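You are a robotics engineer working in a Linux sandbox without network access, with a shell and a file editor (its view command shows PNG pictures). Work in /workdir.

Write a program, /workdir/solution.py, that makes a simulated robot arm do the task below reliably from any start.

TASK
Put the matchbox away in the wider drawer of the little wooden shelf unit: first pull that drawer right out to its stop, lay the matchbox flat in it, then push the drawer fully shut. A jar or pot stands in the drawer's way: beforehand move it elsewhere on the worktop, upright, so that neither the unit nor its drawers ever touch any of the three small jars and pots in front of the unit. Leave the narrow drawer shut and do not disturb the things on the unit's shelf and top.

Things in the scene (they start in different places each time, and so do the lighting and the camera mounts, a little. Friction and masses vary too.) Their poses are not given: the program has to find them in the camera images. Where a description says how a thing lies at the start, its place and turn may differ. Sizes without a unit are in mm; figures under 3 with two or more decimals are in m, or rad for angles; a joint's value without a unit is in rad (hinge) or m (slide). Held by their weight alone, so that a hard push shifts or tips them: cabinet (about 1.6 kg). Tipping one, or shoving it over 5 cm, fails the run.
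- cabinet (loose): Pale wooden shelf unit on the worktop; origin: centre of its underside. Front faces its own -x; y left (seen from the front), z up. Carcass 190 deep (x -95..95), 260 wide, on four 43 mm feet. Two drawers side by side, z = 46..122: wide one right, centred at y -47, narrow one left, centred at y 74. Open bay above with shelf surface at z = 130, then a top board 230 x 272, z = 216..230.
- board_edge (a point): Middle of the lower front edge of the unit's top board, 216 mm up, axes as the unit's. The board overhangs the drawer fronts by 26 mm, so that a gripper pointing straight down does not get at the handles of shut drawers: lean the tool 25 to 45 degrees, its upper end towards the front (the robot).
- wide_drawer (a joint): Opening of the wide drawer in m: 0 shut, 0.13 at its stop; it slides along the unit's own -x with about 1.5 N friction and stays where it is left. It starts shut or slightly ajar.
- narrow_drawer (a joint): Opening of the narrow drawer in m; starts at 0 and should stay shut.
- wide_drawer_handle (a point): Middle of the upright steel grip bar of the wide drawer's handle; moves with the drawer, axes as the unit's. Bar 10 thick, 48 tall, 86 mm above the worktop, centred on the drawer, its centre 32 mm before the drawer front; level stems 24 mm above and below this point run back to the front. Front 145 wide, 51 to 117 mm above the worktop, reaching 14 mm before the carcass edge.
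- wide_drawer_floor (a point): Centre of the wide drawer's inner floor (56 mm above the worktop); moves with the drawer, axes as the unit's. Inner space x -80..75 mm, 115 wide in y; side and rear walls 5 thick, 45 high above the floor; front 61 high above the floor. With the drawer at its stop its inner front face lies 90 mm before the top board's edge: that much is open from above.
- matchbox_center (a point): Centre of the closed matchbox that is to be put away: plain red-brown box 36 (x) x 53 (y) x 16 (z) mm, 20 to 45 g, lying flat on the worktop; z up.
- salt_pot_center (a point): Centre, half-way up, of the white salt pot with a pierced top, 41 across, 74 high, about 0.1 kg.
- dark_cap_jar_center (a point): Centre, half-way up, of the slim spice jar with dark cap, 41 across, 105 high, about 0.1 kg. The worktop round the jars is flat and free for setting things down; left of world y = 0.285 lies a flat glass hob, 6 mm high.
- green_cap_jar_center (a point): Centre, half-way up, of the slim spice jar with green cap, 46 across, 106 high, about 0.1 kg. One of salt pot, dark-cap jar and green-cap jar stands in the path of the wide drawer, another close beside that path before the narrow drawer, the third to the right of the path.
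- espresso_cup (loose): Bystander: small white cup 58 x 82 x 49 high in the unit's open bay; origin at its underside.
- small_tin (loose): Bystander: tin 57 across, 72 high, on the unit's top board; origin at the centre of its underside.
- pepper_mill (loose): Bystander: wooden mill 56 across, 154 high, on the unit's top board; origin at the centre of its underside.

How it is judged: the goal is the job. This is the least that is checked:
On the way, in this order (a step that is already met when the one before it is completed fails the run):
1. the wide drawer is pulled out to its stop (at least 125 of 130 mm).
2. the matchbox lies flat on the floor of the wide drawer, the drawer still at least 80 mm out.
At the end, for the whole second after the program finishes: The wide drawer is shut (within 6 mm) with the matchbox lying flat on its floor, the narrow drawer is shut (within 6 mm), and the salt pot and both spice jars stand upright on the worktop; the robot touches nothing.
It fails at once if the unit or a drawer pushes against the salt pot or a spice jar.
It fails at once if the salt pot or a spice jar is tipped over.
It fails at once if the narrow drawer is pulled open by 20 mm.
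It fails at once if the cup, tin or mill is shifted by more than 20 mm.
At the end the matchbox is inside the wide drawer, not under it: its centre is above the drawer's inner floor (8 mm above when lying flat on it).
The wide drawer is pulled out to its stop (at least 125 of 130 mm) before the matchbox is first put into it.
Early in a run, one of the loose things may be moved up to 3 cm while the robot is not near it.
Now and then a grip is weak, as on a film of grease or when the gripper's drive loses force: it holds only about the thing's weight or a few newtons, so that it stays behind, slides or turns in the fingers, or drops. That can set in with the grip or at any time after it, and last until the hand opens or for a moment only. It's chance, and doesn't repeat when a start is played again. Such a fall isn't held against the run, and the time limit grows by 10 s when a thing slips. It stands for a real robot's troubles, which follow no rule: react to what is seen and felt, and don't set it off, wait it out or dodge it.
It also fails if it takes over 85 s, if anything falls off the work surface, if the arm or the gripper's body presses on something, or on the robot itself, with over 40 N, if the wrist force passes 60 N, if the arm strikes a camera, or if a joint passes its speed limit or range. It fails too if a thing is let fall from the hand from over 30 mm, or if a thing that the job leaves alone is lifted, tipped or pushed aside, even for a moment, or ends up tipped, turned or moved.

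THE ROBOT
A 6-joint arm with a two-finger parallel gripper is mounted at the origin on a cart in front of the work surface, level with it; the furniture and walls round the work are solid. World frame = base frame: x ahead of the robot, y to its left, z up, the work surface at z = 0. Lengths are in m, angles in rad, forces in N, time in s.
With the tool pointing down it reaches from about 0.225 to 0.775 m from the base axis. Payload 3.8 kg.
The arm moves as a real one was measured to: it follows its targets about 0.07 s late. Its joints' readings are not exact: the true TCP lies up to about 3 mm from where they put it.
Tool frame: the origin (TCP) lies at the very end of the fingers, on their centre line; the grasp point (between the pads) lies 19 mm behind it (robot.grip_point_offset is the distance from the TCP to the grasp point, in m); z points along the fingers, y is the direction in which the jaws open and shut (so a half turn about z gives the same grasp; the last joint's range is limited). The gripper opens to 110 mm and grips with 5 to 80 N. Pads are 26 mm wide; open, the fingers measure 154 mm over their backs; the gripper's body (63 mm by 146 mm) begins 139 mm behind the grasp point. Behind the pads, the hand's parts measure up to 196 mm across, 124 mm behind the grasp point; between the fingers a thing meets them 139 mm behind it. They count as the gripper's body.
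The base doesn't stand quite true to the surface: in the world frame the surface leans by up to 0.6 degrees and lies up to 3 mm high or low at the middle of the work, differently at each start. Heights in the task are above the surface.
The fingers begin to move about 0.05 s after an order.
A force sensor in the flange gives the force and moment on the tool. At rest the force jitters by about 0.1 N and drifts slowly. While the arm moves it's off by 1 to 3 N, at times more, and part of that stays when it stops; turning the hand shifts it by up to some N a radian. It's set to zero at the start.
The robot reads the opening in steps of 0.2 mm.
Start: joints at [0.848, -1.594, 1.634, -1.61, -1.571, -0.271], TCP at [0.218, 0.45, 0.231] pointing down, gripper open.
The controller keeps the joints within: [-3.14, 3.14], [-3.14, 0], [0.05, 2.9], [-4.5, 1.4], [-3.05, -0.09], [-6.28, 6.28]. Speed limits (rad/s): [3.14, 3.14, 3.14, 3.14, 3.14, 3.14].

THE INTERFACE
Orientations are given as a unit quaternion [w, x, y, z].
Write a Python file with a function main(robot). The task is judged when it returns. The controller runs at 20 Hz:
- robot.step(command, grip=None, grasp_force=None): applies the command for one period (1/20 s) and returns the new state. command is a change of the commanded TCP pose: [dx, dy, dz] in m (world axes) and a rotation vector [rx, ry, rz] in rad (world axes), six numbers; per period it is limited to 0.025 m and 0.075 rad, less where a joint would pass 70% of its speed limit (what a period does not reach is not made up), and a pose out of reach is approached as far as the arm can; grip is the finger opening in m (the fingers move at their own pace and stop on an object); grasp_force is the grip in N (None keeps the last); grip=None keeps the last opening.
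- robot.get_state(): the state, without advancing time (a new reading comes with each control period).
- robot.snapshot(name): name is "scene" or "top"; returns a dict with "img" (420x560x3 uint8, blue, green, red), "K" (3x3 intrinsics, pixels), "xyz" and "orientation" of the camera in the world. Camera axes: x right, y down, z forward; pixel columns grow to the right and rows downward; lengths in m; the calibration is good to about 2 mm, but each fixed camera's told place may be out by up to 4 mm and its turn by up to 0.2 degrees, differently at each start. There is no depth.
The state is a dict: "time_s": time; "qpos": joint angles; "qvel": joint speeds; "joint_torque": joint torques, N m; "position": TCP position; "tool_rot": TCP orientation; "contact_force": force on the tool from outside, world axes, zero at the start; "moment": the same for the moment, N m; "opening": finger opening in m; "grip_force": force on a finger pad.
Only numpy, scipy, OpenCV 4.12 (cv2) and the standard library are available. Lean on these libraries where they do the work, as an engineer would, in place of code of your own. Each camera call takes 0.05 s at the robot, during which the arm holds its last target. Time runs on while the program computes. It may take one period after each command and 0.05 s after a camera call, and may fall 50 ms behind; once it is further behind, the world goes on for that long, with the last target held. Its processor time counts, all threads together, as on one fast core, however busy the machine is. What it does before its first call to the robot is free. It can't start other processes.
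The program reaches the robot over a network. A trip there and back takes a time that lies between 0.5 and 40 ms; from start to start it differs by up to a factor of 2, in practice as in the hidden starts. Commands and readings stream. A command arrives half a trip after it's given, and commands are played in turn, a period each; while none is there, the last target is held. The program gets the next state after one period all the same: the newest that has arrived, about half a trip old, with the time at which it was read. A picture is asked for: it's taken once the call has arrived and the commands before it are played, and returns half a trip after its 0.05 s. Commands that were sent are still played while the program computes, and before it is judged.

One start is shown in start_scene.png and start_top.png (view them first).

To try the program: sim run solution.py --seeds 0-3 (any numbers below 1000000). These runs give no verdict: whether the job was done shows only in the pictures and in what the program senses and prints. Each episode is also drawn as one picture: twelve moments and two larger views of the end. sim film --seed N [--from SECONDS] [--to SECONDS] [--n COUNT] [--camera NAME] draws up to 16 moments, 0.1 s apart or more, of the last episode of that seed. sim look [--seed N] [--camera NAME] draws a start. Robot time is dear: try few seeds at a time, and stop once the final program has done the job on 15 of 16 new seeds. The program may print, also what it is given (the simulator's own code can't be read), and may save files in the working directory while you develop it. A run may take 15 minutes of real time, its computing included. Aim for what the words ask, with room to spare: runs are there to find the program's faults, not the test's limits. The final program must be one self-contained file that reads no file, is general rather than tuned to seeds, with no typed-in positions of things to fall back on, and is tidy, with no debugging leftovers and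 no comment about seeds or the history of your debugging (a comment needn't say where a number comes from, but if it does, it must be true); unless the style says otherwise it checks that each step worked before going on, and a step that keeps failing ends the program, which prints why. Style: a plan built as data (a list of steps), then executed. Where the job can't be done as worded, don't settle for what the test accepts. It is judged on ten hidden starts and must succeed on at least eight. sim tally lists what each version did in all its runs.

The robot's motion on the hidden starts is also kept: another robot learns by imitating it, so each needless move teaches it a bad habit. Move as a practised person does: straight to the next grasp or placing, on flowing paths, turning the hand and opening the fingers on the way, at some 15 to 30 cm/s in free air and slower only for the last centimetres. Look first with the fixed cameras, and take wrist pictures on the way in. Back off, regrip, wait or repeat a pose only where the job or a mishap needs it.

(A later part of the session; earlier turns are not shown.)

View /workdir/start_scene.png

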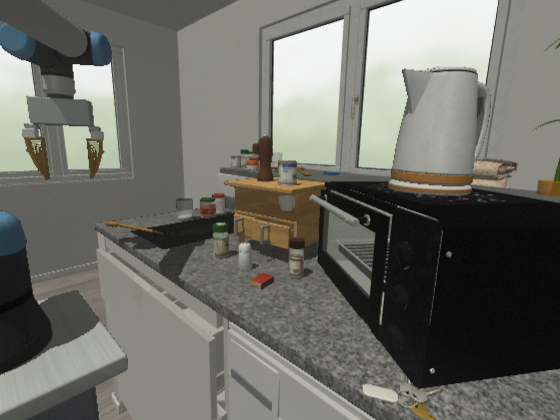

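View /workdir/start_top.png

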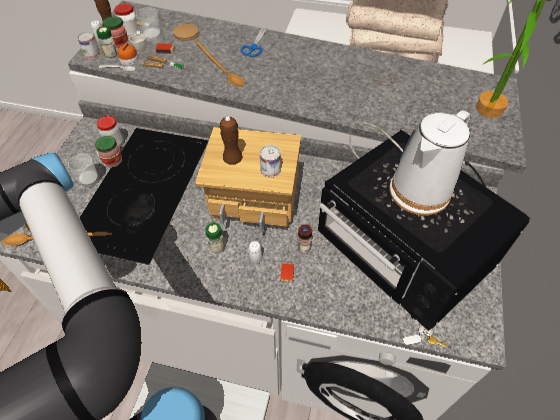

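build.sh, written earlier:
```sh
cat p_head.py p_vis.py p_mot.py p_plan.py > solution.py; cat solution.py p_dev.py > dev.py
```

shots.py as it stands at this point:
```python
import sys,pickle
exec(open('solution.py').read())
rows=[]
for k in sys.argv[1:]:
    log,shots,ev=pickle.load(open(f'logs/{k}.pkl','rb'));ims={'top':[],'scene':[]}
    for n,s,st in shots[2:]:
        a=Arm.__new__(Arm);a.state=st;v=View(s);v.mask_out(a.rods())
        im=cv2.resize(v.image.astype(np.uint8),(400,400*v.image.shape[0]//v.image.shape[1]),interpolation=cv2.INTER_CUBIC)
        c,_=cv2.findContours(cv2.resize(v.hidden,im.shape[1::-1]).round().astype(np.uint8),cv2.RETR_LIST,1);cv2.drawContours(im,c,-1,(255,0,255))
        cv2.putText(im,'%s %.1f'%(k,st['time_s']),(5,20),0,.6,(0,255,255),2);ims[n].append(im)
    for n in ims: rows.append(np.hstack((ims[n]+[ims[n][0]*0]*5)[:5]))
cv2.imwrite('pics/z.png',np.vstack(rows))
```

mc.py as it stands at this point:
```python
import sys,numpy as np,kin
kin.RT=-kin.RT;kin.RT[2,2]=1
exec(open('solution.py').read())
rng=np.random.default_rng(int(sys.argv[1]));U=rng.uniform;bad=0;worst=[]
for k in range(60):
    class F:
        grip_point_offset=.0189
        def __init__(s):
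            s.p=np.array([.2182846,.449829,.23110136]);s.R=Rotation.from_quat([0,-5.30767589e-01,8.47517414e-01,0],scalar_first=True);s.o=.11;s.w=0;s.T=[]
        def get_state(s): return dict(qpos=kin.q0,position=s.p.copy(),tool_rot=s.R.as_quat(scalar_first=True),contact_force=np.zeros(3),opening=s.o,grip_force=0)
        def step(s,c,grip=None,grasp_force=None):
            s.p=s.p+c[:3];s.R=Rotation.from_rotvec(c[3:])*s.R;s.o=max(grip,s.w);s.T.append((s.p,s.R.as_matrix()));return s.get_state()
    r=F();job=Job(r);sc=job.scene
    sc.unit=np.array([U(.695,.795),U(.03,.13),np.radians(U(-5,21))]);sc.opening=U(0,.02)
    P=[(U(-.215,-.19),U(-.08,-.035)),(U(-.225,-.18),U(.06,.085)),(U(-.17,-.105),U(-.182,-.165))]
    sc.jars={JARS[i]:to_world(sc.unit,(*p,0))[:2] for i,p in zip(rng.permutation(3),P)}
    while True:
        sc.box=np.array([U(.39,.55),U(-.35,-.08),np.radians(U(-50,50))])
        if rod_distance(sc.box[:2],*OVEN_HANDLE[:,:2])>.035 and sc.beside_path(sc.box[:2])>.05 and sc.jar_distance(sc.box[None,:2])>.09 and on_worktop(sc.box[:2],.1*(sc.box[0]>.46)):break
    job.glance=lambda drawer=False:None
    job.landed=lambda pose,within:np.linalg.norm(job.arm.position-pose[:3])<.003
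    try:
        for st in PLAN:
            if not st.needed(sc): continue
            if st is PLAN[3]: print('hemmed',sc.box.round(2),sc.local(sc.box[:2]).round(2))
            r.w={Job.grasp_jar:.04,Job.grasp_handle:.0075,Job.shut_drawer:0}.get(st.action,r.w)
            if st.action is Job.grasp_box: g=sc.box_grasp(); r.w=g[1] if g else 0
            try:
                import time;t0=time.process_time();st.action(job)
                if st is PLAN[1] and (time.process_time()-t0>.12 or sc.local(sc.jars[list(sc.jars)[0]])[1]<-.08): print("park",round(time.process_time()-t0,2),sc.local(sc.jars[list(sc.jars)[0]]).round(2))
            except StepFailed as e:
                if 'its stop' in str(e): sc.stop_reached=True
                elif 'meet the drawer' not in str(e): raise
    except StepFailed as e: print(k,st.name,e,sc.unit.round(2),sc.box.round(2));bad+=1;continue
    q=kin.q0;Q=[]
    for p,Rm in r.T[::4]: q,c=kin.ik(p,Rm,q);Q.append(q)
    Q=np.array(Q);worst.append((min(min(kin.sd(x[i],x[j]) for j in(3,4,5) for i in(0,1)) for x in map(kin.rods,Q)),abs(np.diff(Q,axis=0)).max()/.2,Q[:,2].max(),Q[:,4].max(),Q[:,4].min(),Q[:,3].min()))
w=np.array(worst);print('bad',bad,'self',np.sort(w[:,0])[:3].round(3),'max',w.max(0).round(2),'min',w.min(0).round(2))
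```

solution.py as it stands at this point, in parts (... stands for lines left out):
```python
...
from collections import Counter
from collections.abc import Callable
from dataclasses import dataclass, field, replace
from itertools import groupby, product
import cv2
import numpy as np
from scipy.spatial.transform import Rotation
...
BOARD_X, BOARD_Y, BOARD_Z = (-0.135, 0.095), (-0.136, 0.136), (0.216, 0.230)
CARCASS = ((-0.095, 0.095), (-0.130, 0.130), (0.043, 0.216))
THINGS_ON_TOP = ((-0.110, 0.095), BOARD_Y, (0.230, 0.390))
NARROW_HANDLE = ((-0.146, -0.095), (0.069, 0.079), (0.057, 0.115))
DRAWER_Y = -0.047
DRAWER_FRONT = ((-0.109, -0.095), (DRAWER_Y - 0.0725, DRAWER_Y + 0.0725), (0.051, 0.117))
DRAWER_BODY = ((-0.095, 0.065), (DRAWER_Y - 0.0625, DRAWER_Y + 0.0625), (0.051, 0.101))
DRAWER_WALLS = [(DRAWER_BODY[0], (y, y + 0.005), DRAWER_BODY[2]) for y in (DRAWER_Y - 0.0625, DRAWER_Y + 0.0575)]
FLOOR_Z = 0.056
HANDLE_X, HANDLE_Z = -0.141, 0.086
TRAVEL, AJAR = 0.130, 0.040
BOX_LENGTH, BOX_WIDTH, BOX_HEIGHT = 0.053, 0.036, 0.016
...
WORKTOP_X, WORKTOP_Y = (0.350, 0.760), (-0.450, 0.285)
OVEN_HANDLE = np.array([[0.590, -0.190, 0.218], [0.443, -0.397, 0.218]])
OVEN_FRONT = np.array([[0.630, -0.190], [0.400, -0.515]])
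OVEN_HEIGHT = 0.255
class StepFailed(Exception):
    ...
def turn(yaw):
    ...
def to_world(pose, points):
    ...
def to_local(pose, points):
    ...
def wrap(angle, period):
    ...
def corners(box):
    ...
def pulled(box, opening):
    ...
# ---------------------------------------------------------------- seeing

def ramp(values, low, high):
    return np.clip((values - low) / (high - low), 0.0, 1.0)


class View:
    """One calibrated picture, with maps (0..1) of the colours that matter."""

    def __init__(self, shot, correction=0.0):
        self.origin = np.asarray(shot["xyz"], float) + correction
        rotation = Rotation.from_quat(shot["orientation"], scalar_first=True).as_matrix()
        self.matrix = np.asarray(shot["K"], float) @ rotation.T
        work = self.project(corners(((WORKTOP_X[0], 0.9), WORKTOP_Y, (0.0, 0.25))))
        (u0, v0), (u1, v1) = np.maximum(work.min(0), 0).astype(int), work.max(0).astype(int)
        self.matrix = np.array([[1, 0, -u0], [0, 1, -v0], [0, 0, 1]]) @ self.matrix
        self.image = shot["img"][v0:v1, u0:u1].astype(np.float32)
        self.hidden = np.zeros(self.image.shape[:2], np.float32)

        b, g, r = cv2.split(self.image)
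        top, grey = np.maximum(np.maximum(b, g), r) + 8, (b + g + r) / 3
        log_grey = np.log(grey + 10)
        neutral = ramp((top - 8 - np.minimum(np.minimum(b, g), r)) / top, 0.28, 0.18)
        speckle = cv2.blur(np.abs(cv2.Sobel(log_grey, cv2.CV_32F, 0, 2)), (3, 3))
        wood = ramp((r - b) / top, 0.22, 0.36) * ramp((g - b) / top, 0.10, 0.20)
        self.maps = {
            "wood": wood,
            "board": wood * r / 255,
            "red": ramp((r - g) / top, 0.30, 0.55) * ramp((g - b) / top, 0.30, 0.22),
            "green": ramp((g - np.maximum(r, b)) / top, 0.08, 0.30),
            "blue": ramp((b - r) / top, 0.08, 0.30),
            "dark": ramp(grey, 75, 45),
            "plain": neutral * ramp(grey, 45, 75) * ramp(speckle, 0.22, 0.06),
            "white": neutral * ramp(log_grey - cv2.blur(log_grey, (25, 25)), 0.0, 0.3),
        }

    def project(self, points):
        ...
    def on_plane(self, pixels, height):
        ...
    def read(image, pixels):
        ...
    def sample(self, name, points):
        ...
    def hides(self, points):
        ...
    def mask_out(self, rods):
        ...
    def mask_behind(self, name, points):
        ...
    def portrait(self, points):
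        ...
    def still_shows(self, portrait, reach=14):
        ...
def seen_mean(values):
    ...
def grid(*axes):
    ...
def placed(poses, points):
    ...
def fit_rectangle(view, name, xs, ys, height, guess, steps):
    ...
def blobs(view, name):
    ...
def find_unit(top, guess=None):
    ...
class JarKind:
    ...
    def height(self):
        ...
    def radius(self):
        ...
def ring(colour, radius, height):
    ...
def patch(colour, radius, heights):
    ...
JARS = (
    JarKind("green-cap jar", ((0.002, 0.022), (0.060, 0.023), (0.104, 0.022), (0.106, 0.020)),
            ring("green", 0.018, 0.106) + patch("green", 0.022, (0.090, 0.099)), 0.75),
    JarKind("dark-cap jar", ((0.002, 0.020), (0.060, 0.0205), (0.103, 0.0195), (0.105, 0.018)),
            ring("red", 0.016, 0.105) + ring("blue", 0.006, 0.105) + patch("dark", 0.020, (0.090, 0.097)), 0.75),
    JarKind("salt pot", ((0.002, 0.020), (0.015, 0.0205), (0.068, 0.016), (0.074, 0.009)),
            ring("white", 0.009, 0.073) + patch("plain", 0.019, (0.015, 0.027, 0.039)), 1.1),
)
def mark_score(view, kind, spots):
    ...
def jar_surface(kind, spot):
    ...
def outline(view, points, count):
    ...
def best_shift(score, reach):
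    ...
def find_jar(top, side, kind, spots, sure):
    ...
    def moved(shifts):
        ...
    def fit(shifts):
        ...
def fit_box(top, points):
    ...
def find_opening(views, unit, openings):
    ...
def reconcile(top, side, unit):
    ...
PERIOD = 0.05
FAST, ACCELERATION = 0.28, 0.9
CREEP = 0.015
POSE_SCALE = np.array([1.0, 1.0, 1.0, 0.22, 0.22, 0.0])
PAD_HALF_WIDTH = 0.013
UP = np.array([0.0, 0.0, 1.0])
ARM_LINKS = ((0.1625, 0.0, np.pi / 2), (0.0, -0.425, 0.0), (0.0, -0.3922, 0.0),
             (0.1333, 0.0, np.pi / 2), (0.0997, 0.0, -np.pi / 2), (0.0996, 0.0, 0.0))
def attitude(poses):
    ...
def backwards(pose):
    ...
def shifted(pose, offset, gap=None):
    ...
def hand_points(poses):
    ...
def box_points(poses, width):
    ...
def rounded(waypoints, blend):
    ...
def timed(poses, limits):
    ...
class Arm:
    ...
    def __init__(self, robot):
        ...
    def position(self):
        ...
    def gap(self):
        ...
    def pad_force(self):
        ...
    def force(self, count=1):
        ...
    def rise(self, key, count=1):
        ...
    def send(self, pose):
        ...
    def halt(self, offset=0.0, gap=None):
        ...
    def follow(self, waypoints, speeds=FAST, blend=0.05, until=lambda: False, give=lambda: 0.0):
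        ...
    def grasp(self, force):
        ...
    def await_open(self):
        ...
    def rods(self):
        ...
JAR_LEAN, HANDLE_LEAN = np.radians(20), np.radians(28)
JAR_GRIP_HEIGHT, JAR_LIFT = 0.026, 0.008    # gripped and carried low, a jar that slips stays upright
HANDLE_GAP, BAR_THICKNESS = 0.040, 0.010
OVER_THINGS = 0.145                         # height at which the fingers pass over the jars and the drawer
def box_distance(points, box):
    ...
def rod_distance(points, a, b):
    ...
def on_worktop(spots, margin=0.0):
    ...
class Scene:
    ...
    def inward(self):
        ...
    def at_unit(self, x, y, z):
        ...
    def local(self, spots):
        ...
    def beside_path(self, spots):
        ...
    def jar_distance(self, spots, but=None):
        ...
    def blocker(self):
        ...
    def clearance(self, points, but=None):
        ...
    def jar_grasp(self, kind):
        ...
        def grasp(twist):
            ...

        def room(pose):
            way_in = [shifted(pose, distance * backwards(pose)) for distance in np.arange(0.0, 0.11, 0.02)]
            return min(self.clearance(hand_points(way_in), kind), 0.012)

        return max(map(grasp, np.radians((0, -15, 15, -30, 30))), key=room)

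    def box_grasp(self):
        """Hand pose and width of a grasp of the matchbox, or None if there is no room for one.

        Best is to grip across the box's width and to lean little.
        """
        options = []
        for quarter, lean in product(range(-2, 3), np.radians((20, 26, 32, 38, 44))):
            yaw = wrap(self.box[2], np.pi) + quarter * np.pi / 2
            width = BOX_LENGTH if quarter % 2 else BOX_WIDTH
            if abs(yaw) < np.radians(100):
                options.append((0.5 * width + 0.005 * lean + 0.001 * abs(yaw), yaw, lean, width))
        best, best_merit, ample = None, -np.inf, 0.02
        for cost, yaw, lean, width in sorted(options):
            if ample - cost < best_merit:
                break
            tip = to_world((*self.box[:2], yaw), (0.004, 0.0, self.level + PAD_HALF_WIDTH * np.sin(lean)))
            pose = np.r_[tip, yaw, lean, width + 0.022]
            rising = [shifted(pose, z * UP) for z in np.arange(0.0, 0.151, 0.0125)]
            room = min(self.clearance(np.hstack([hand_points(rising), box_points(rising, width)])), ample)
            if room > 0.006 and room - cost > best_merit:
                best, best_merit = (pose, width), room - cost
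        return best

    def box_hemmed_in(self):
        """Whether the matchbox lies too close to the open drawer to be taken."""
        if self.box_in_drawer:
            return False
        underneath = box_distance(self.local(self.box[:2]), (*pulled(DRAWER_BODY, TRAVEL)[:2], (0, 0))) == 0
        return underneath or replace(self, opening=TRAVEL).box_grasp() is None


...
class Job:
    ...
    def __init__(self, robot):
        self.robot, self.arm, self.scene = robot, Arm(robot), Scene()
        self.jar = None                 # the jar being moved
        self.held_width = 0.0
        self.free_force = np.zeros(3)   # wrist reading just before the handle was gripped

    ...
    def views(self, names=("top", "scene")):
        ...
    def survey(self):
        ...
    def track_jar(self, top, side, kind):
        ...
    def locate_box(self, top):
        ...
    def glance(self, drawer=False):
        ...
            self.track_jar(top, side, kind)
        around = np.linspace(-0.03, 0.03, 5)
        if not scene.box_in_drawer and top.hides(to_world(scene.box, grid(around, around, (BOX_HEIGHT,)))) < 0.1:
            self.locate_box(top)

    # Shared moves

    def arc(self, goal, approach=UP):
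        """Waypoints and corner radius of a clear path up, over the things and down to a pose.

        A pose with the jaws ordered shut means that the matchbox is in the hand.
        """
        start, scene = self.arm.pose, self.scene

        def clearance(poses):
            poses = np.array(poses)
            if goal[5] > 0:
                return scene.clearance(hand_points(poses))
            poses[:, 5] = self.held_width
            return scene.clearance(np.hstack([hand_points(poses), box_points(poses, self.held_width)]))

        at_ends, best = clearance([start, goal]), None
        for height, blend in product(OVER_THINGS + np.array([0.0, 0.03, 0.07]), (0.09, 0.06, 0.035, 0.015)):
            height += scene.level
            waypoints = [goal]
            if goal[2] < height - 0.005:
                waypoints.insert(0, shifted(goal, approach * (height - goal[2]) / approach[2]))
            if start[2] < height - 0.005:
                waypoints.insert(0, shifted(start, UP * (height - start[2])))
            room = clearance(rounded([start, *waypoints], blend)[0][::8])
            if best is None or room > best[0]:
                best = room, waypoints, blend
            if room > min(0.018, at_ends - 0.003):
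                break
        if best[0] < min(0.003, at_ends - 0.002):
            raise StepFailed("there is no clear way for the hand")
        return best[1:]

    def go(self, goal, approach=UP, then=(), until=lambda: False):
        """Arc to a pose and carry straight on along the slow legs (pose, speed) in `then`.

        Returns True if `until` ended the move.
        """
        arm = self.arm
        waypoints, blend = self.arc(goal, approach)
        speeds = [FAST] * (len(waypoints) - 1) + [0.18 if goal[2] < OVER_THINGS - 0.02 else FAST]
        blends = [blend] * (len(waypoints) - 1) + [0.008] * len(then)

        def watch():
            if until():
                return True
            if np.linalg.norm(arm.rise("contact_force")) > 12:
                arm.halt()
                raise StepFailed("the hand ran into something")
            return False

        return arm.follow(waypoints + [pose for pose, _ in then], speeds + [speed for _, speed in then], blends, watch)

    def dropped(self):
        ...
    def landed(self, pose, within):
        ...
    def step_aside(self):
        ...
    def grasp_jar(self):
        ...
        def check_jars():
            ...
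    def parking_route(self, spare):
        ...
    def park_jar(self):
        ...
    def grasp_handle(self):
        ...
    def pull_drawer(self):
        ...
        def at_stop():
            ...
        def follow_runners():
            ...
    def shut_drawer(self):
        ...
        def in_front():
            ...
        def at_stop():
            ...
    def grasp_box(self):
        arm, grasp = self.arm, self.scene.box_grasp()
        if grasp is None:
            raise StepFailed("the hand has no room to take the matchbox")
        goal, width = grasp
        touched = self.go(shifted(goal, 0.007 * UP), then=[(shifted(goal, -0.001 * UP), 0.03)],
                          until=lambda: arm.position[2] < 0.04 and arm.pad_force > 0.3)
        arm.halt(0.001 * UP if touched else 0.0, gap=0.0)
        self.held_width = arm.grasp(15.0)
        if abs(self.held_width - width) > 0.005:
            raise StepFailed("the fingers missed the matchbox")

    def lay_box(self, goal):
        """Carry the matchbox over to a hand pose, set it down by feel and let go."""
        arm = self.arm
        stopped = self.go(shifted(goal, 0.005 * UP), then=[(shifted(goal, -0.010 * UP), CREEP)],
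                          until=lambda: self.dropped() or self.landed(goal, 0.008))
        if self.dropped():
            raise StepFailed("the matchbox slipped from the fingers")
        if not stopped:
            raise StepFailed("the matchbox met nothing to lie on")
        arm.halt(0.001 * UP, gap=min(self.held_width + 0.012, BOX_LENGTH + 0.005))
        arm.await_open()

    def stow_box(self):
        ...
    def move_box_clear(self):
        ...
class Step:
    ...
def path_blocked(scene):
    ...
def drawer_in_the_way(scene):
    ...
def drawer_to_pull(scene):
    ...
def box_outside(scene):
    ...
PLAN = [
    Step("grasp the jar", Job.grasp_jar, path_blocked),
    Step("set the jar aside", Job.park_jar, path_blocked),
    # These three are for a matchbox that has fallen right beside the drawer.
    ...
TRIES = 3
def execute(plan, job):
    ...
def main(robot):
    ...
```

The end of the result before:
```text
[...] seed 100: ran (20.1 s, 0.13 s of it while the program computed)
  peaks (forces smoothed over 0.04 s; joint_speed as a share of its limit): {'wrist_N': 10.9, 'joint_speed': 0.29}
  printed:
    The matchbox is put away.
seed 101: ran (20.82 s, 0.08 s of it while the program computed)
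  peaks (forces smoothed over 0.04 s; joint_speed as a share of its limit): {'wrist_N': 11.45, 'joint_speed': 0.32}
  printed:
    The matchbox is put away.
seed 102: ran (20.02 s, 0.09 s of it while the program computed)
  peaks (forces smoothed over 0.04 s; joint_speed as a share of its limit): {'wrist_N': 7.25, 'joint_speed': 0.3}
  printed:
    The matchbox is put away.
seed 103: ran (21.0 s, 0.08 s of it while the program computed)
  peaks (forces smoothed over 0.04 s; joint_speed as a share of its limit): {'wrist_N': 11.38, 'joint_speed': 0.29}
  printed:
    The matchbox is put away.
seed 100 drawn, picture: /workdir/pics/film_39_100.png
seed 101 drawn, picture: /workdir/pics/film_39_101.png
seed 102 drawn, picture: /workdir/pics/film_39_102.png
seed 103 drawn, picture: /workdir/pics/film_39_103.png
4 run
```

```bash
cd /workdir; cat > ends.py <<'E'
import sys,glob,cv2,numpy as np
T=[]
for s in sys.argv[1:]:
    f=sorted(glob.glob(f'pics/film_*_{s}.png'))[-1];im=cv2.imread(f)
    a=np.hstack([im[800:1020,170:390],im[800:1020,790:1010]]);a=cv2.resize(a,None,fx=2.2,fy=2.2,interpolation=cv2.INTER_CUBIC);cv2.putText(a,s,(5,25),0,.9,(0,255,255),2);T.append(a)
if len(T)%2:T.append(T[0]*0)
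cv2.imwrite('pics/z.png',np.vstack([np.hstack(T[i:i+2]) for i in range(0,len(T),2)]))
E
python3 ends.py 100 101 102 103; sim tally | tail -2; sim run solution.py --seeds 104-109 | grep -v drawn
```

View /workdir/pics/z.png

```text
version 8, fault.py: 3 runs, on seeds 13,16-17; peak wrist force 13 N, highest fall 87 mm, largest shift of a thing to be left alone 2 mm
version 9, solution.py as it stands: 4 runs, on seeds 100-103; peak wrist force 11 N, highest fall 0 mm, largest shift of a thing to be left alone 1 mm
seed 104: ran (20.12 s, 0.1 s of it while the program computed)
  peaks (forces smoothed over 0.04 s; joint_speed as a share of its limit): {'wrist_N': 8.67, 'joint_speed': 0.32}
  printed:
    The matchbox is put away.
seed 105: ran (19.67 s, 0.14 s of it while the program computed)
  peaks (forces smoothed over 0.04 s; joint_speed as a share of its limit): {'wrist_N': 12.6, 'joint_speed': 0.45}
  printed:
    The matchbox is put away.
seed 106: ran (11.72 s, 0.15 s of it while the program computed)
  peaks (forces smoothed over 0.04 s; joint_speed as a share of its limit): {'wrist_N': 10.6, 'joint_speed': 0.32}
  printed:
    Step 'grasp the jar' failed: the salt pot has been moved.
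    Step 'take the matchbox from beside the drawer' failed: the hand has no room to take the matchbox.
    Step 'take the matchbox from beside the drawer' failed: the hand has no room to take the matchbox.
    Step 'take the matchbox from beside the drawer' failed: the hand has no room to take the matchbox.
    Giving up: step 'take the matchbox from beside the drawer' failed 3 times.
seed 107: ran (20.23 s, 0.09 s of it while the program computed)
  peaks (forces smoothed over 0.04 s; joint_speed as a share of its limit): {'wrist_N': 8.78, 'joint_speed': 0.34}
  printed:
    The matchbox is put away.
seed 108: ran (19.22 s, 0.12 s of it while the program computed)
  peaks (forces smoothed over 0.04 s; joint_speed as a share of its limit): {'wrist_N': 8.15, 'joint_speed': 0.35}
  printed:
    The matchbox is put away.
seed 109: ran (20.45 s, 0.12 s of it while the program computed)
  peaks (forces smoothed over 0.04 s; joint_speed as a share of its limit): {'wrist_N': 9.91, 'joint_speed': 0.3}
  printed:
    The matchbox is put away.
6 run
```

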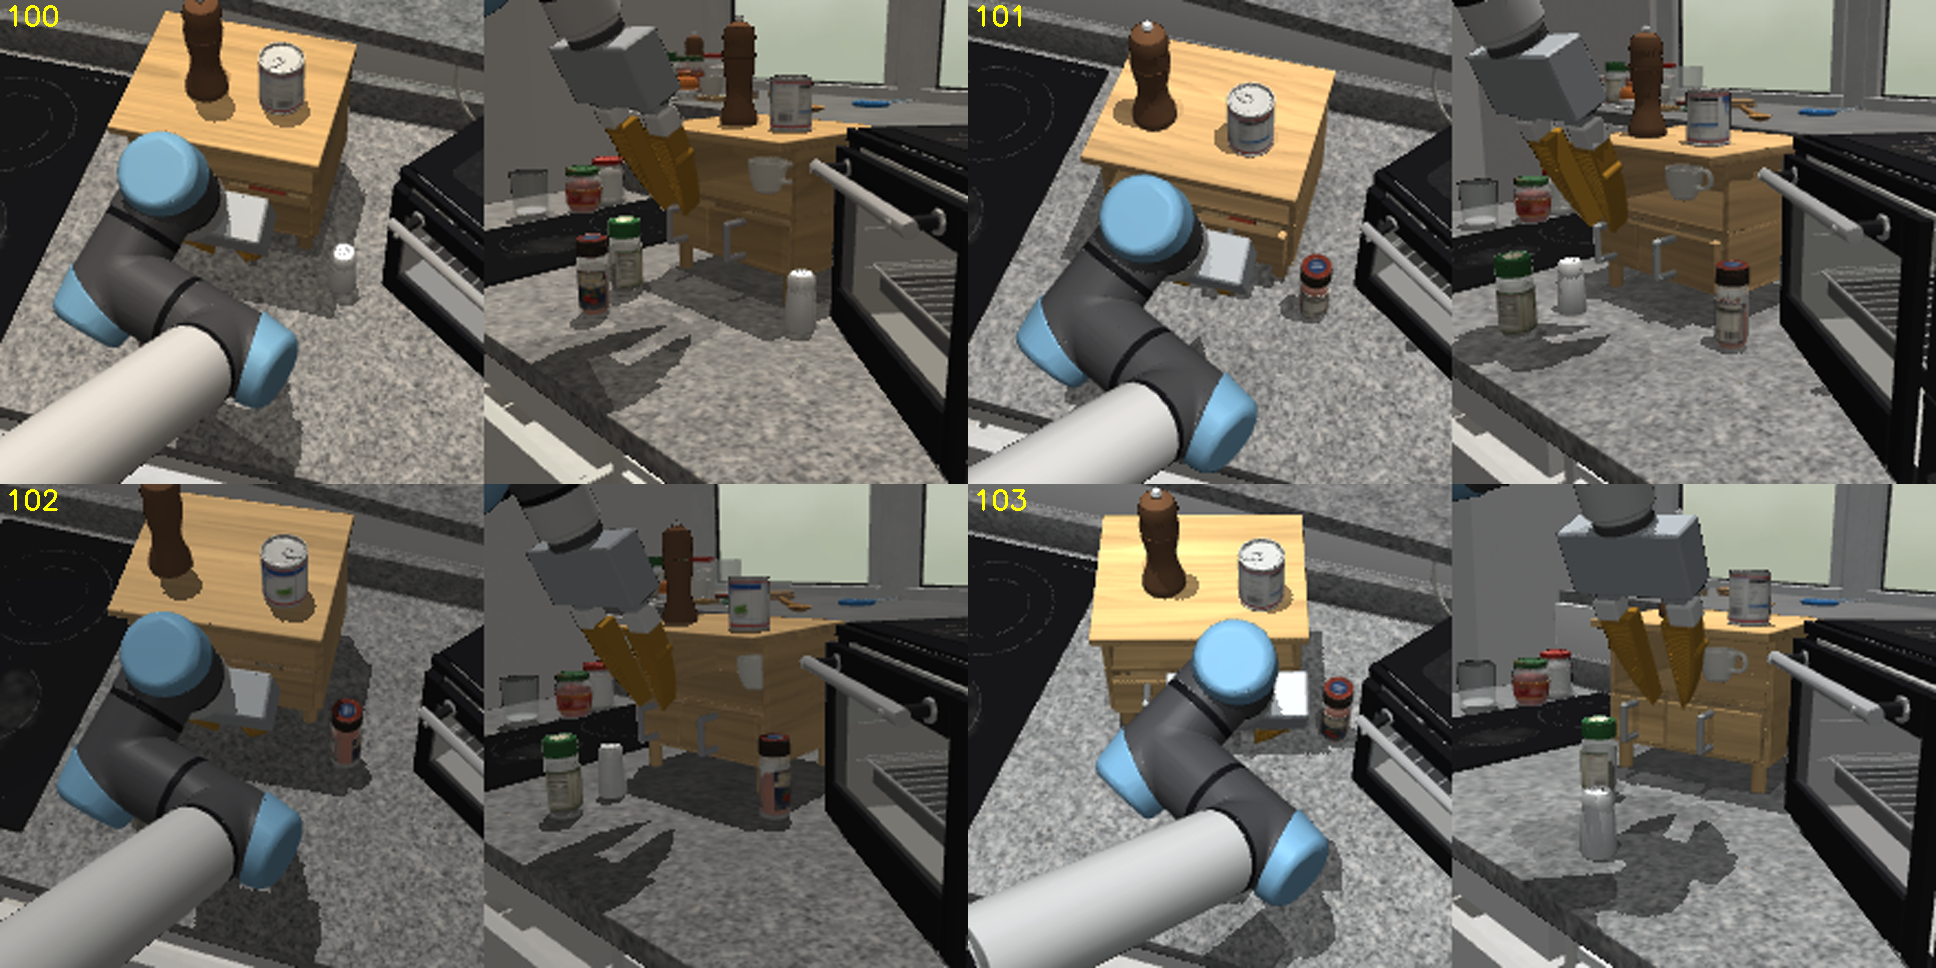

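```bash
cd /workdir; sim run dev.py --seeds 106-106; python3 -c "
import pickle,cv2,numpy as np,os
k=len(os.listdir('logs'))-1
log,shots,ev=pickle.load(open(f'logs/{k}.pkl','rb'))
z=lambda s,y,x:cv2.resize(s[1]['img'][y:y+160,x:x+200],None,fx=5,fy=5,interpolation=cv2.INTER_CUBIC)
cv2.imwrite('pics/z.png',np.vstack([np.hstack([z(shots[1],160,170),z(shots[2],160,170)]),np.hstack([z(shots[0],170,180),z(shots[-2],170,180)])]))"
```

View /workdir/pics/z.png

```text
seed 106: ran (11.87 s, 0.3 s of it while the program computed)
  peaks (forces smoothed over 0.04 s; joint_speed as a share of its limit): {'wrist_N': 10.61, 'joint_speed': 0.32}
  printed:
     0.16 survey         unit 726 114 0.9 op 10 | 568 -55, 529 32, 530 180 | box 460 -291 -161 gap 110.5
     2.38 grasp_jar      unit 726 114 0.9 op 10 | 568 -55, 529 32, 530 180 | box 460 -291 -161 gap 70.8
    Step 'grasp the jar' failed: the salt pot has been moved.
     3.86 survey         unit 726 114 0.9 op 10 | 568 -55, 530 32, 530 180 | box 485 -300 -162 gap 70.3
     6.15 grasp_jar      unit 726 114 0.9 op 10 | 568 -55, 530 32, 530 180 | box 485 -300 -162 gap 39.1
     8.33 park_jar       unit 726 114 0.9 op 10 | 568 -55, 440 162, 530 180 | box 485 -300 -163 gap 60.9
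     8.33 grasp_box      unit 726 114 0.9 op 10 | 568 -55, 440 162, 530 180 | box 485 -300 -163 gap 60.9
    Step 'take the matchbox from beside the drawer' failed: the hand has no room to take the matchbox.
    10.02 survey         unit 726 114 0.9 op 10 | 568 -55, 442 157, 528 179 | box 485 -300 -162 gap 63.0
    10.02 grasp_box      unit 726 114 0.9 op 10 | 568 -55, 442 157, 528 179 | box 485 -300 -162 gap 63.0
    Step 'take the matchbox from beside the drawer' failed: the hand has no room to take the matchbox.
    10.36 survey         unit 726 114 0.9 op 10 | 568 -55, 442 157, 529 180 | box 485 -300 -162 gap 63.0
    10.36 grasp_box      unit 726 114 0.9 op 10 | 568 -55, 442 157, 529 180 | box 485 -300 -162 gap 63.0
    Step 'take the matchbox from beside the drawer' failed: the hand has no room to take the matchbox.
    Giving up: step 'take the matchbox from beside the drawer' failed 3 times.
    log 23
seed 106 drawn, picture: /workdir/pics/film_46_106.png
1 run
```

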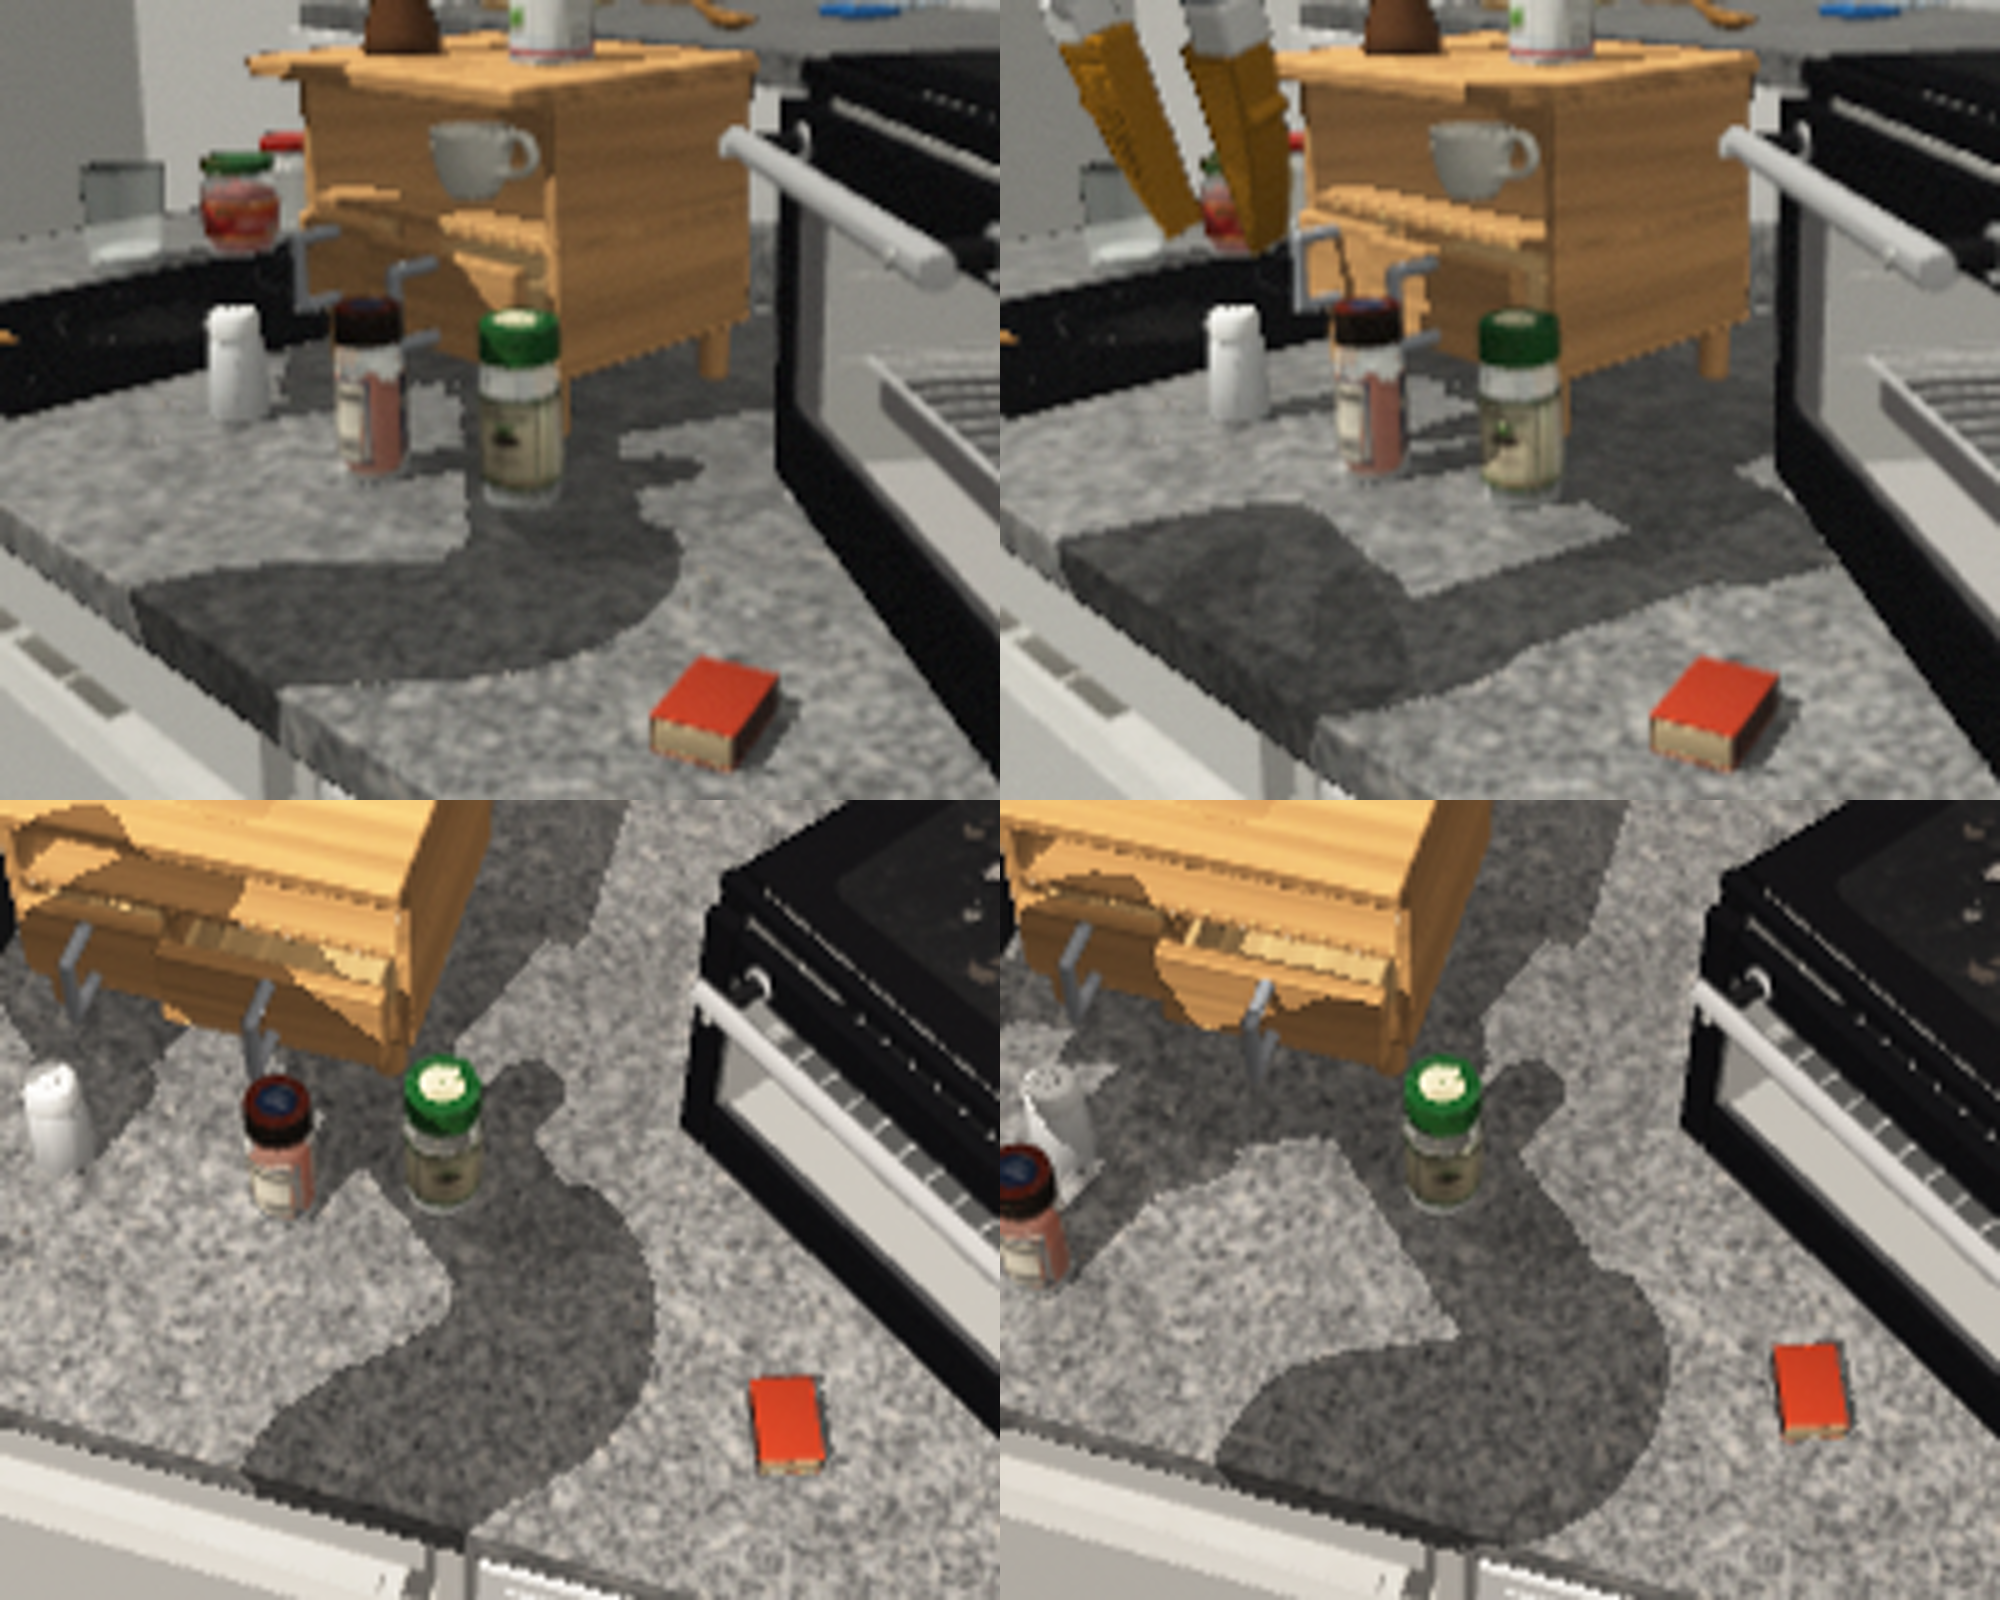

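```bash
cd /workdir; cat > t4.py <<'E'
import pickle,os
exec(open('solution.py').read())
for k in list(range(2,12))+list(range(12,24)):
    log,shots,ev=pickle.load(open(f'logs/{k}.pkl','rb'))
    if shots[1][0]=='top': shots=shots[1:]
    class R:
        def __init__(s):s.i=0
        def get_state(s): return shots[max(s.i-1,0)][2]
        def snapshot(s,n): s.i+=1;assert shots[s.i-1][0]==n;return shots[s.i-1][1]
    j=Job(R());j.survey();side,=j.views(['scene']);r=[]
    for kind,(part,(u,v)) in j.scene.portraits.items():
        reach=14;u0,v0=max(u-reach,0),max(v-reach,0)
        around=np.log(side.image[v0:v+part.shape[0]+reach,u0:u+part.shape[1]+reach]+20)
        m=cv2.matchTemplate(around,part,cv2.TM_CCOEFF_NORMED);_,mx,_,b=cv2.minMaxLoc(m)
        r.append('%.2f@(%d,%d) here %.2f  3px: %.2f %.2f'%(mx,u0+b[0]-u,v0+b[1]-v,m[v-v0,u-u0],m[v-v0+3,u-u0],m[v-v0,u-u0+3]))
    print(k,r)
E
python3 t4.py
```

```text
2 ['1.00@(0,1) here 0.90  3px: 0.74 0.63', '0.98@(0,1) here 0.89  3px: 0.66 0.53', '1.00@(0,1) here 0.90  3px: 0.69 0.64']
3 ['0.99@(0,1) here 0.87  3px: 0.66 0.46', '0.90@(0,1) here 0.83  3px: 0.61 0.48', '1.00@(0,1) here 0.89  3px: 0.69 0.41']
4 ['0.94@(0,0) here 0.94  3px: 0.34 0.61', '1.00@(0,0) here 1.00  3px: 0.57 0.56', '1.00@(0,0) here 1.00  3px: 0.03 0.72']
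5 ['1.00@(-1,0) here 0.91  3px: 0.45 0.68', '0.98@(-1,0) here 0.86  3px: 0.37 0.52', '1.00@(-1,0) here 0.89  3px: 0.67 0.34']
6 ['0.95@(0,0) here 0.95  3px: 0.36 0.62', '1.00@(0,0) here 1.00  3px: 0.57 0.56', '0.99@(0,0) here 0.99  3px: -0.03 0.72']
7 ['1.00@(-1,0) here 0.91  3px: 0.45 0.68', '0.98@(-1,0) here 0.86  3px: 0.41 0.52', '1.00@(-1,0) here 0.89  3px: 0.67 0.34']
8 ['1.00@(0,0) here 1.00  3px: 0.38 0.67', '0.97@(0,0) here 0.97  3px: 0.45 0.59', '0.99@(0,0) here 0.99  3px: 0.29 0.65']
9 ['1.00@(0,1) here 0.87  3px: 0.67 0.68', '1.00@(0,1) here 0.89  3px: 0.69 0.67', '1.00@(0,1) here 0.90  3px: 0.71 0.45']
10 ['0.99@(1,0) here 0.92  3px: 0.34 0.84', '1.00@(1,0) here 0.91  3px: 0.50 0.76', '1.00@(1,0) here 0.86  3px: 0.19 0.67']
11 ['0.97@(0,0) here 0.97  3px: 0.42 0.56', '1.00@(0,0) here 1.00  3px: 0.50 0.63', '1.00@(0,0) here 1.00  3px: 0.67 0.45']
12 ['1.00@(-1,0) here 0.93  3px: 0.48 0.68', '1.00@(-1,0) here 0.91  3px: 0.51 0.68', '1.00@(-1,0) here 0.87  3px: 0.46 0.45']
13 ['1.00@(0,1) here 0.88  3px: 0.67 0.73', '0.99@(0,1) here 0.88  3px: 0.70 0.73', '1.00@(0,1) here 0.87  3px: 0.65 0.52']
14 ['1.00@(-1,0) here 0.91  3px: 0.50 0.55', '0.93@(-1,0) here 0.85  3px: 0.47 0.47', '0.91@(-1,0) here 0.78  3px: 0.43 0.53']
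15 ['1.00@(0,0) here 1.00  3px: 0.44 0.71', '0.99@(0,0) here 0.99  3px: 0.53 0.68', '0.91@(0,0) here 0.91  3px: 0.57 0.54']
16 ['1.00@(-1,0) here 0.91  3px: 0.50 0.55', '0.94@(-1,0) here 0.86  3px: 0.48 0.45', '0.98@(-1,0) here 0.87  3px: 0.40 0.57']
17 ['1.00@(0,0) here 1.00  3px: 0.44 0.71', '1.00@(0,0) here 1.00  3px: 0.55 0.69', '1.00@(0,0) here 1.00  3px: 0.65 0.50']
18 ['1.00@(-1,0) here 0.93  3px: 0.48 0.68', '1.00@(-1,0) here 0.91  3px: 0.51 0.68', '1.00@(-1,0) here 0.87  3px: 0.46 0.45']
19 ['1.00@(0,1) here 0.84  3px: 0.59 0.57', '1.00@(0,1) here 0.83  3px: 0.61 0.56', '1.00@(0,1) here 0.92  3px: 0.78 0.50']
20 ['1.00@(0,0) here 1.00  3px: 0.44 0.71', '1.00@(0,0) here 1.00  3px: 0.55 0.68', '1.00@(0,0) here 1.00  3px: 0.65 0.50']
21 ['1.00@(-1,0) here 0.89  3px: 0.33 0.46', '1.00@(-1,0) here 0.94  3px: 0.47 0.43', '1.00@(-1,0) here 0.88  3px: 0.48 0.47']
22 ['1.00@(0,1) here 0.84  3px: 0.59 0.57', '1.00@(0,1) here 0.83  3px: 0.61 0.56', '1.00@(0,1) here 0.92  3px: 0.78 0.50']
23 ['0.82@(0,2) here 0.58  3px: 0.68 0.44', '0.93@(0,2) here 0.67  3px: 0.86 0.52', '1.00@(0,2) here 0.78  3px: 0.88 0.56']
```

```bash
cd /workdir; python3 - <<'E'
def rep(a,b):
    global s
    assert s.count(a)==1,(s.count(a),a)
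    s=s.replace(a,b)
def between(a,b,new):
    global s
    i=s.index(a);j=s.index(b,i) if b else len(s);s=s[:i]+new+s[j:]
s=open('p_vis.py').read()
rep('np.asarray(shot["xyz"], float) + correction','np.array(shot["xyz"], float)')
rep('''        self.hidden = np.zeros(self''','''        self.origin += correction
        self.hidden = np.zeros(self''')
rep('"""One calibrated picture, with maps','"""The worktop\'s part of a calibrated picture, with maps')
open('p_vis.py','w').write(s)
s=open('p_plan.py').read()
between('    def box_grasp(self):','    def box_hemmed_in','''    def box_grasp(self):
        """Hand pose, width and way out of a grasp of the matchbox, or None if there is no room for one.

        Best is to grip across the box's width, to lean little and to come straight down, not along the fingers.
        """
        options = []
        for quarter, lean, slanted in product(range(-2, 3), np.radians((20, 26, 32, 38, 44)), (False, True)):
            yaw = wrap(self.box[2], np.pi) + quarter * np.pi / 2
            width = BOX_LENGTH if quarter % 2 else BOX_WIDTH
            if abs(yaw) < np.radians(100):
                cost = 0.5 * width + 0.005 * lean + 0.001 * abs(yaw) + 0.001 * slanted
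                options.append((cost, yaw, lean, width, slanted))
        best, best_merit, ample = None, -np.inf, 0.02
        for cost, yaw, lean, width, slanted in sorted(options):
            if ample - cost < best_merit:
                break
            tip = to_world((*self.box[:2], yaw), (0.004, 0.0, self.level + PAD_HALF_WIDTH * np.sin(lean)))
            pose = np.r_[tip, yaw, lean, width + 0.022]
            way = backwards(pose) if slanted else UP
            rising = [shifted(pose, way * z / way[2]) for z in np.arange(0.0, 0.151, 0.0125)]
            room = min(self.clearance(np.hstack([hand_points(rising), box_points(rising, width)])), ample)
            if room > 0.006 and room - cost > best_merit:
                best, best_merit = (pose, width, way), room - cost
        return best

''')
rep("def arc(self, goal, approach=UP):","def arc(self, goal, approach, departure):")
rep("shifted(start, UP * (height - start[2]))","shifted(start, departure * (height - start[2]) / departure[2])")
rep("def go(self, goal, approach=UP, then","def go(self, goal, approach=UP, departure=UP, then")
rep("self.arc(goal, approach)","self.arc(goal, approach, departure)")
rep('''        goal, width = grasp
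        touched = self.go(shifted(goal, 0.007 * UP), then=''','''        goal, width, self.way_out = grasp
        touched = self.go(shifted(goal, 0.007 * UP), self.way_out, then=''')
rep('''        stopped = self.go(shifted(goal, 0.005 * UP), then=[(shifted(goal, -0.010 * UP), CREEP)],
''','''        stopped = self.go(shifted(goal, 0.005 * UP), UP, self.way_out, then=[(shifted(goal, -0.010 * UP), CREEP)],
''')
rep('''        self.held_width = 0.0
''','''        self.held_width = 0.0
        self.way_out = UP               # direction in which to lift the matchbox
''')
open('p_plan.py','w').write(s)
E
sh build.sh; python3 t4.py | cut -c1-140 | tail -4;  sed -i 's/>.035 and sc.beside/>.008 and sc.beside/; s/on_worktop(sc.box\[:2\],.1\*(sc.box\[0\]>.46))/on_worktop(sc.box[:2],.05*(sc.box[0]>.44)) and (k%2 or rod_distance(sc.box[:2],*OVEN_HANDLE[:,:2])<.05)/' mc.py; for i in 1 2 6 5; do OMP_NUM_THREADS=1 python3 mc.py $i > mc$i.txt 2>&1 & done; wait; cat mc[1265].txt;  awk 'length>120' solution.py
python3 -c "
import time
exec(open('solution.py').read())
s=Scene(unit=np.array([.726,.114,0]),opening=.13,jars={JARS[0]:np.array([.568,-.055])},box=np.array([.485,-.3,.31]))
t=time.process_time();print(s.box_grasp(),time.process_time()-t)"
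```

```text
20 ['1.00@(0,0) here 1.00  3px: 0.44 0.71', '1.00@(0,0) here 1.00  3px: 0.55 0.68', '1.00@(0,0) here 1.00  3px: 0.65 0.50']
21 ['1.00@(0,0) here 1.00  3px: 0.36 0.57', '1.00@(0,0) here 1.00  3px: 0.50 0.60', '1.00@(0,0) here 1.00  3px: 0.54 0.57']
22 ['1.00@(0,0) here 1.00  3px: 0.39 0.69', '1.00@(0,0) here 1.00  3px: 0.45 0.64', '1.00@(0,0) here 1.00  3px: 0.69 0.52']
23 ['0.82@(0,0) here 0.82  3px: 0.26 0.54', '0.93@(0,0) here 0.93  3px: 0.60 0.69', '1.00@(0,0) here 1.00  3px: 0.62 0.64']
hemmed [ 0.54 -0.19  0.  ] [-0.23 -0.17  0.  ]
32 lay the matchbox in the open there is no free spot for the matchbox [0.72 0.03 0.26] [ 0.54 -0.19  0.  ]
park 0.03 [-0.4  -0.29  0.  ]
hemmed [ 0.55 -0.21  0.74] [-0.29 -0.19  0.  ]
bad 1 self [0.053 0.059 0.06 ] max [ 0.14  1.85  2.6  -0.8  -1.57 -2.63] min [ 0.05  0.79  2.34 -1.51 -1.71 -3.65]
park 0.02 [-0.35 -0.08  0.  ]
park 0.01 [-0.21 -0.17  0.  ]
bad 0 self [0.037 0.062 0.062] max [ 0.13  1.59  2.71 -0.8  -1.57 -2.62] min [ 0.04  0.81  2.35 -1.47 -1.82 -3.71]
park 0.05 [-0.39 -0.27  0.  ]
park 0.02 [-0.35 -0.11  0.  ]
park 0.01 [-0.29 -0.14  0.  ]
park 0.02 [-0.35 -0.08  0.  ]
bad 0 self [0.053 0.055 0.06 ] max [ 0.13  1.56  2.6  -0.8  -1.57 -2.55] min [ 0.05  0.8   2.36 -1.47 -1.77 -3.28]
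park 0.01 [-0.35 -0.09  0.  ]
park 0.01 [-0.27 -0.16  0.  ]
park 0.02 [-0.35 -0.08  0.  ]
bad 0 self [0.059 0.059 0.061] max [ 0.13  1.78  2.61 -0.8  -1.57 -2.64] min [ 0.06  0.81  2.34 -1.45 -1.98 -3.67]
(array([ 0.48880933, -0.29877977,  0.00903056,  0.31      ,  0.76794487,
        0.058     ]), 0.036, array([-0.66154649, -0.21191154,  0.7193398 ])) 0.07708385500000003
```

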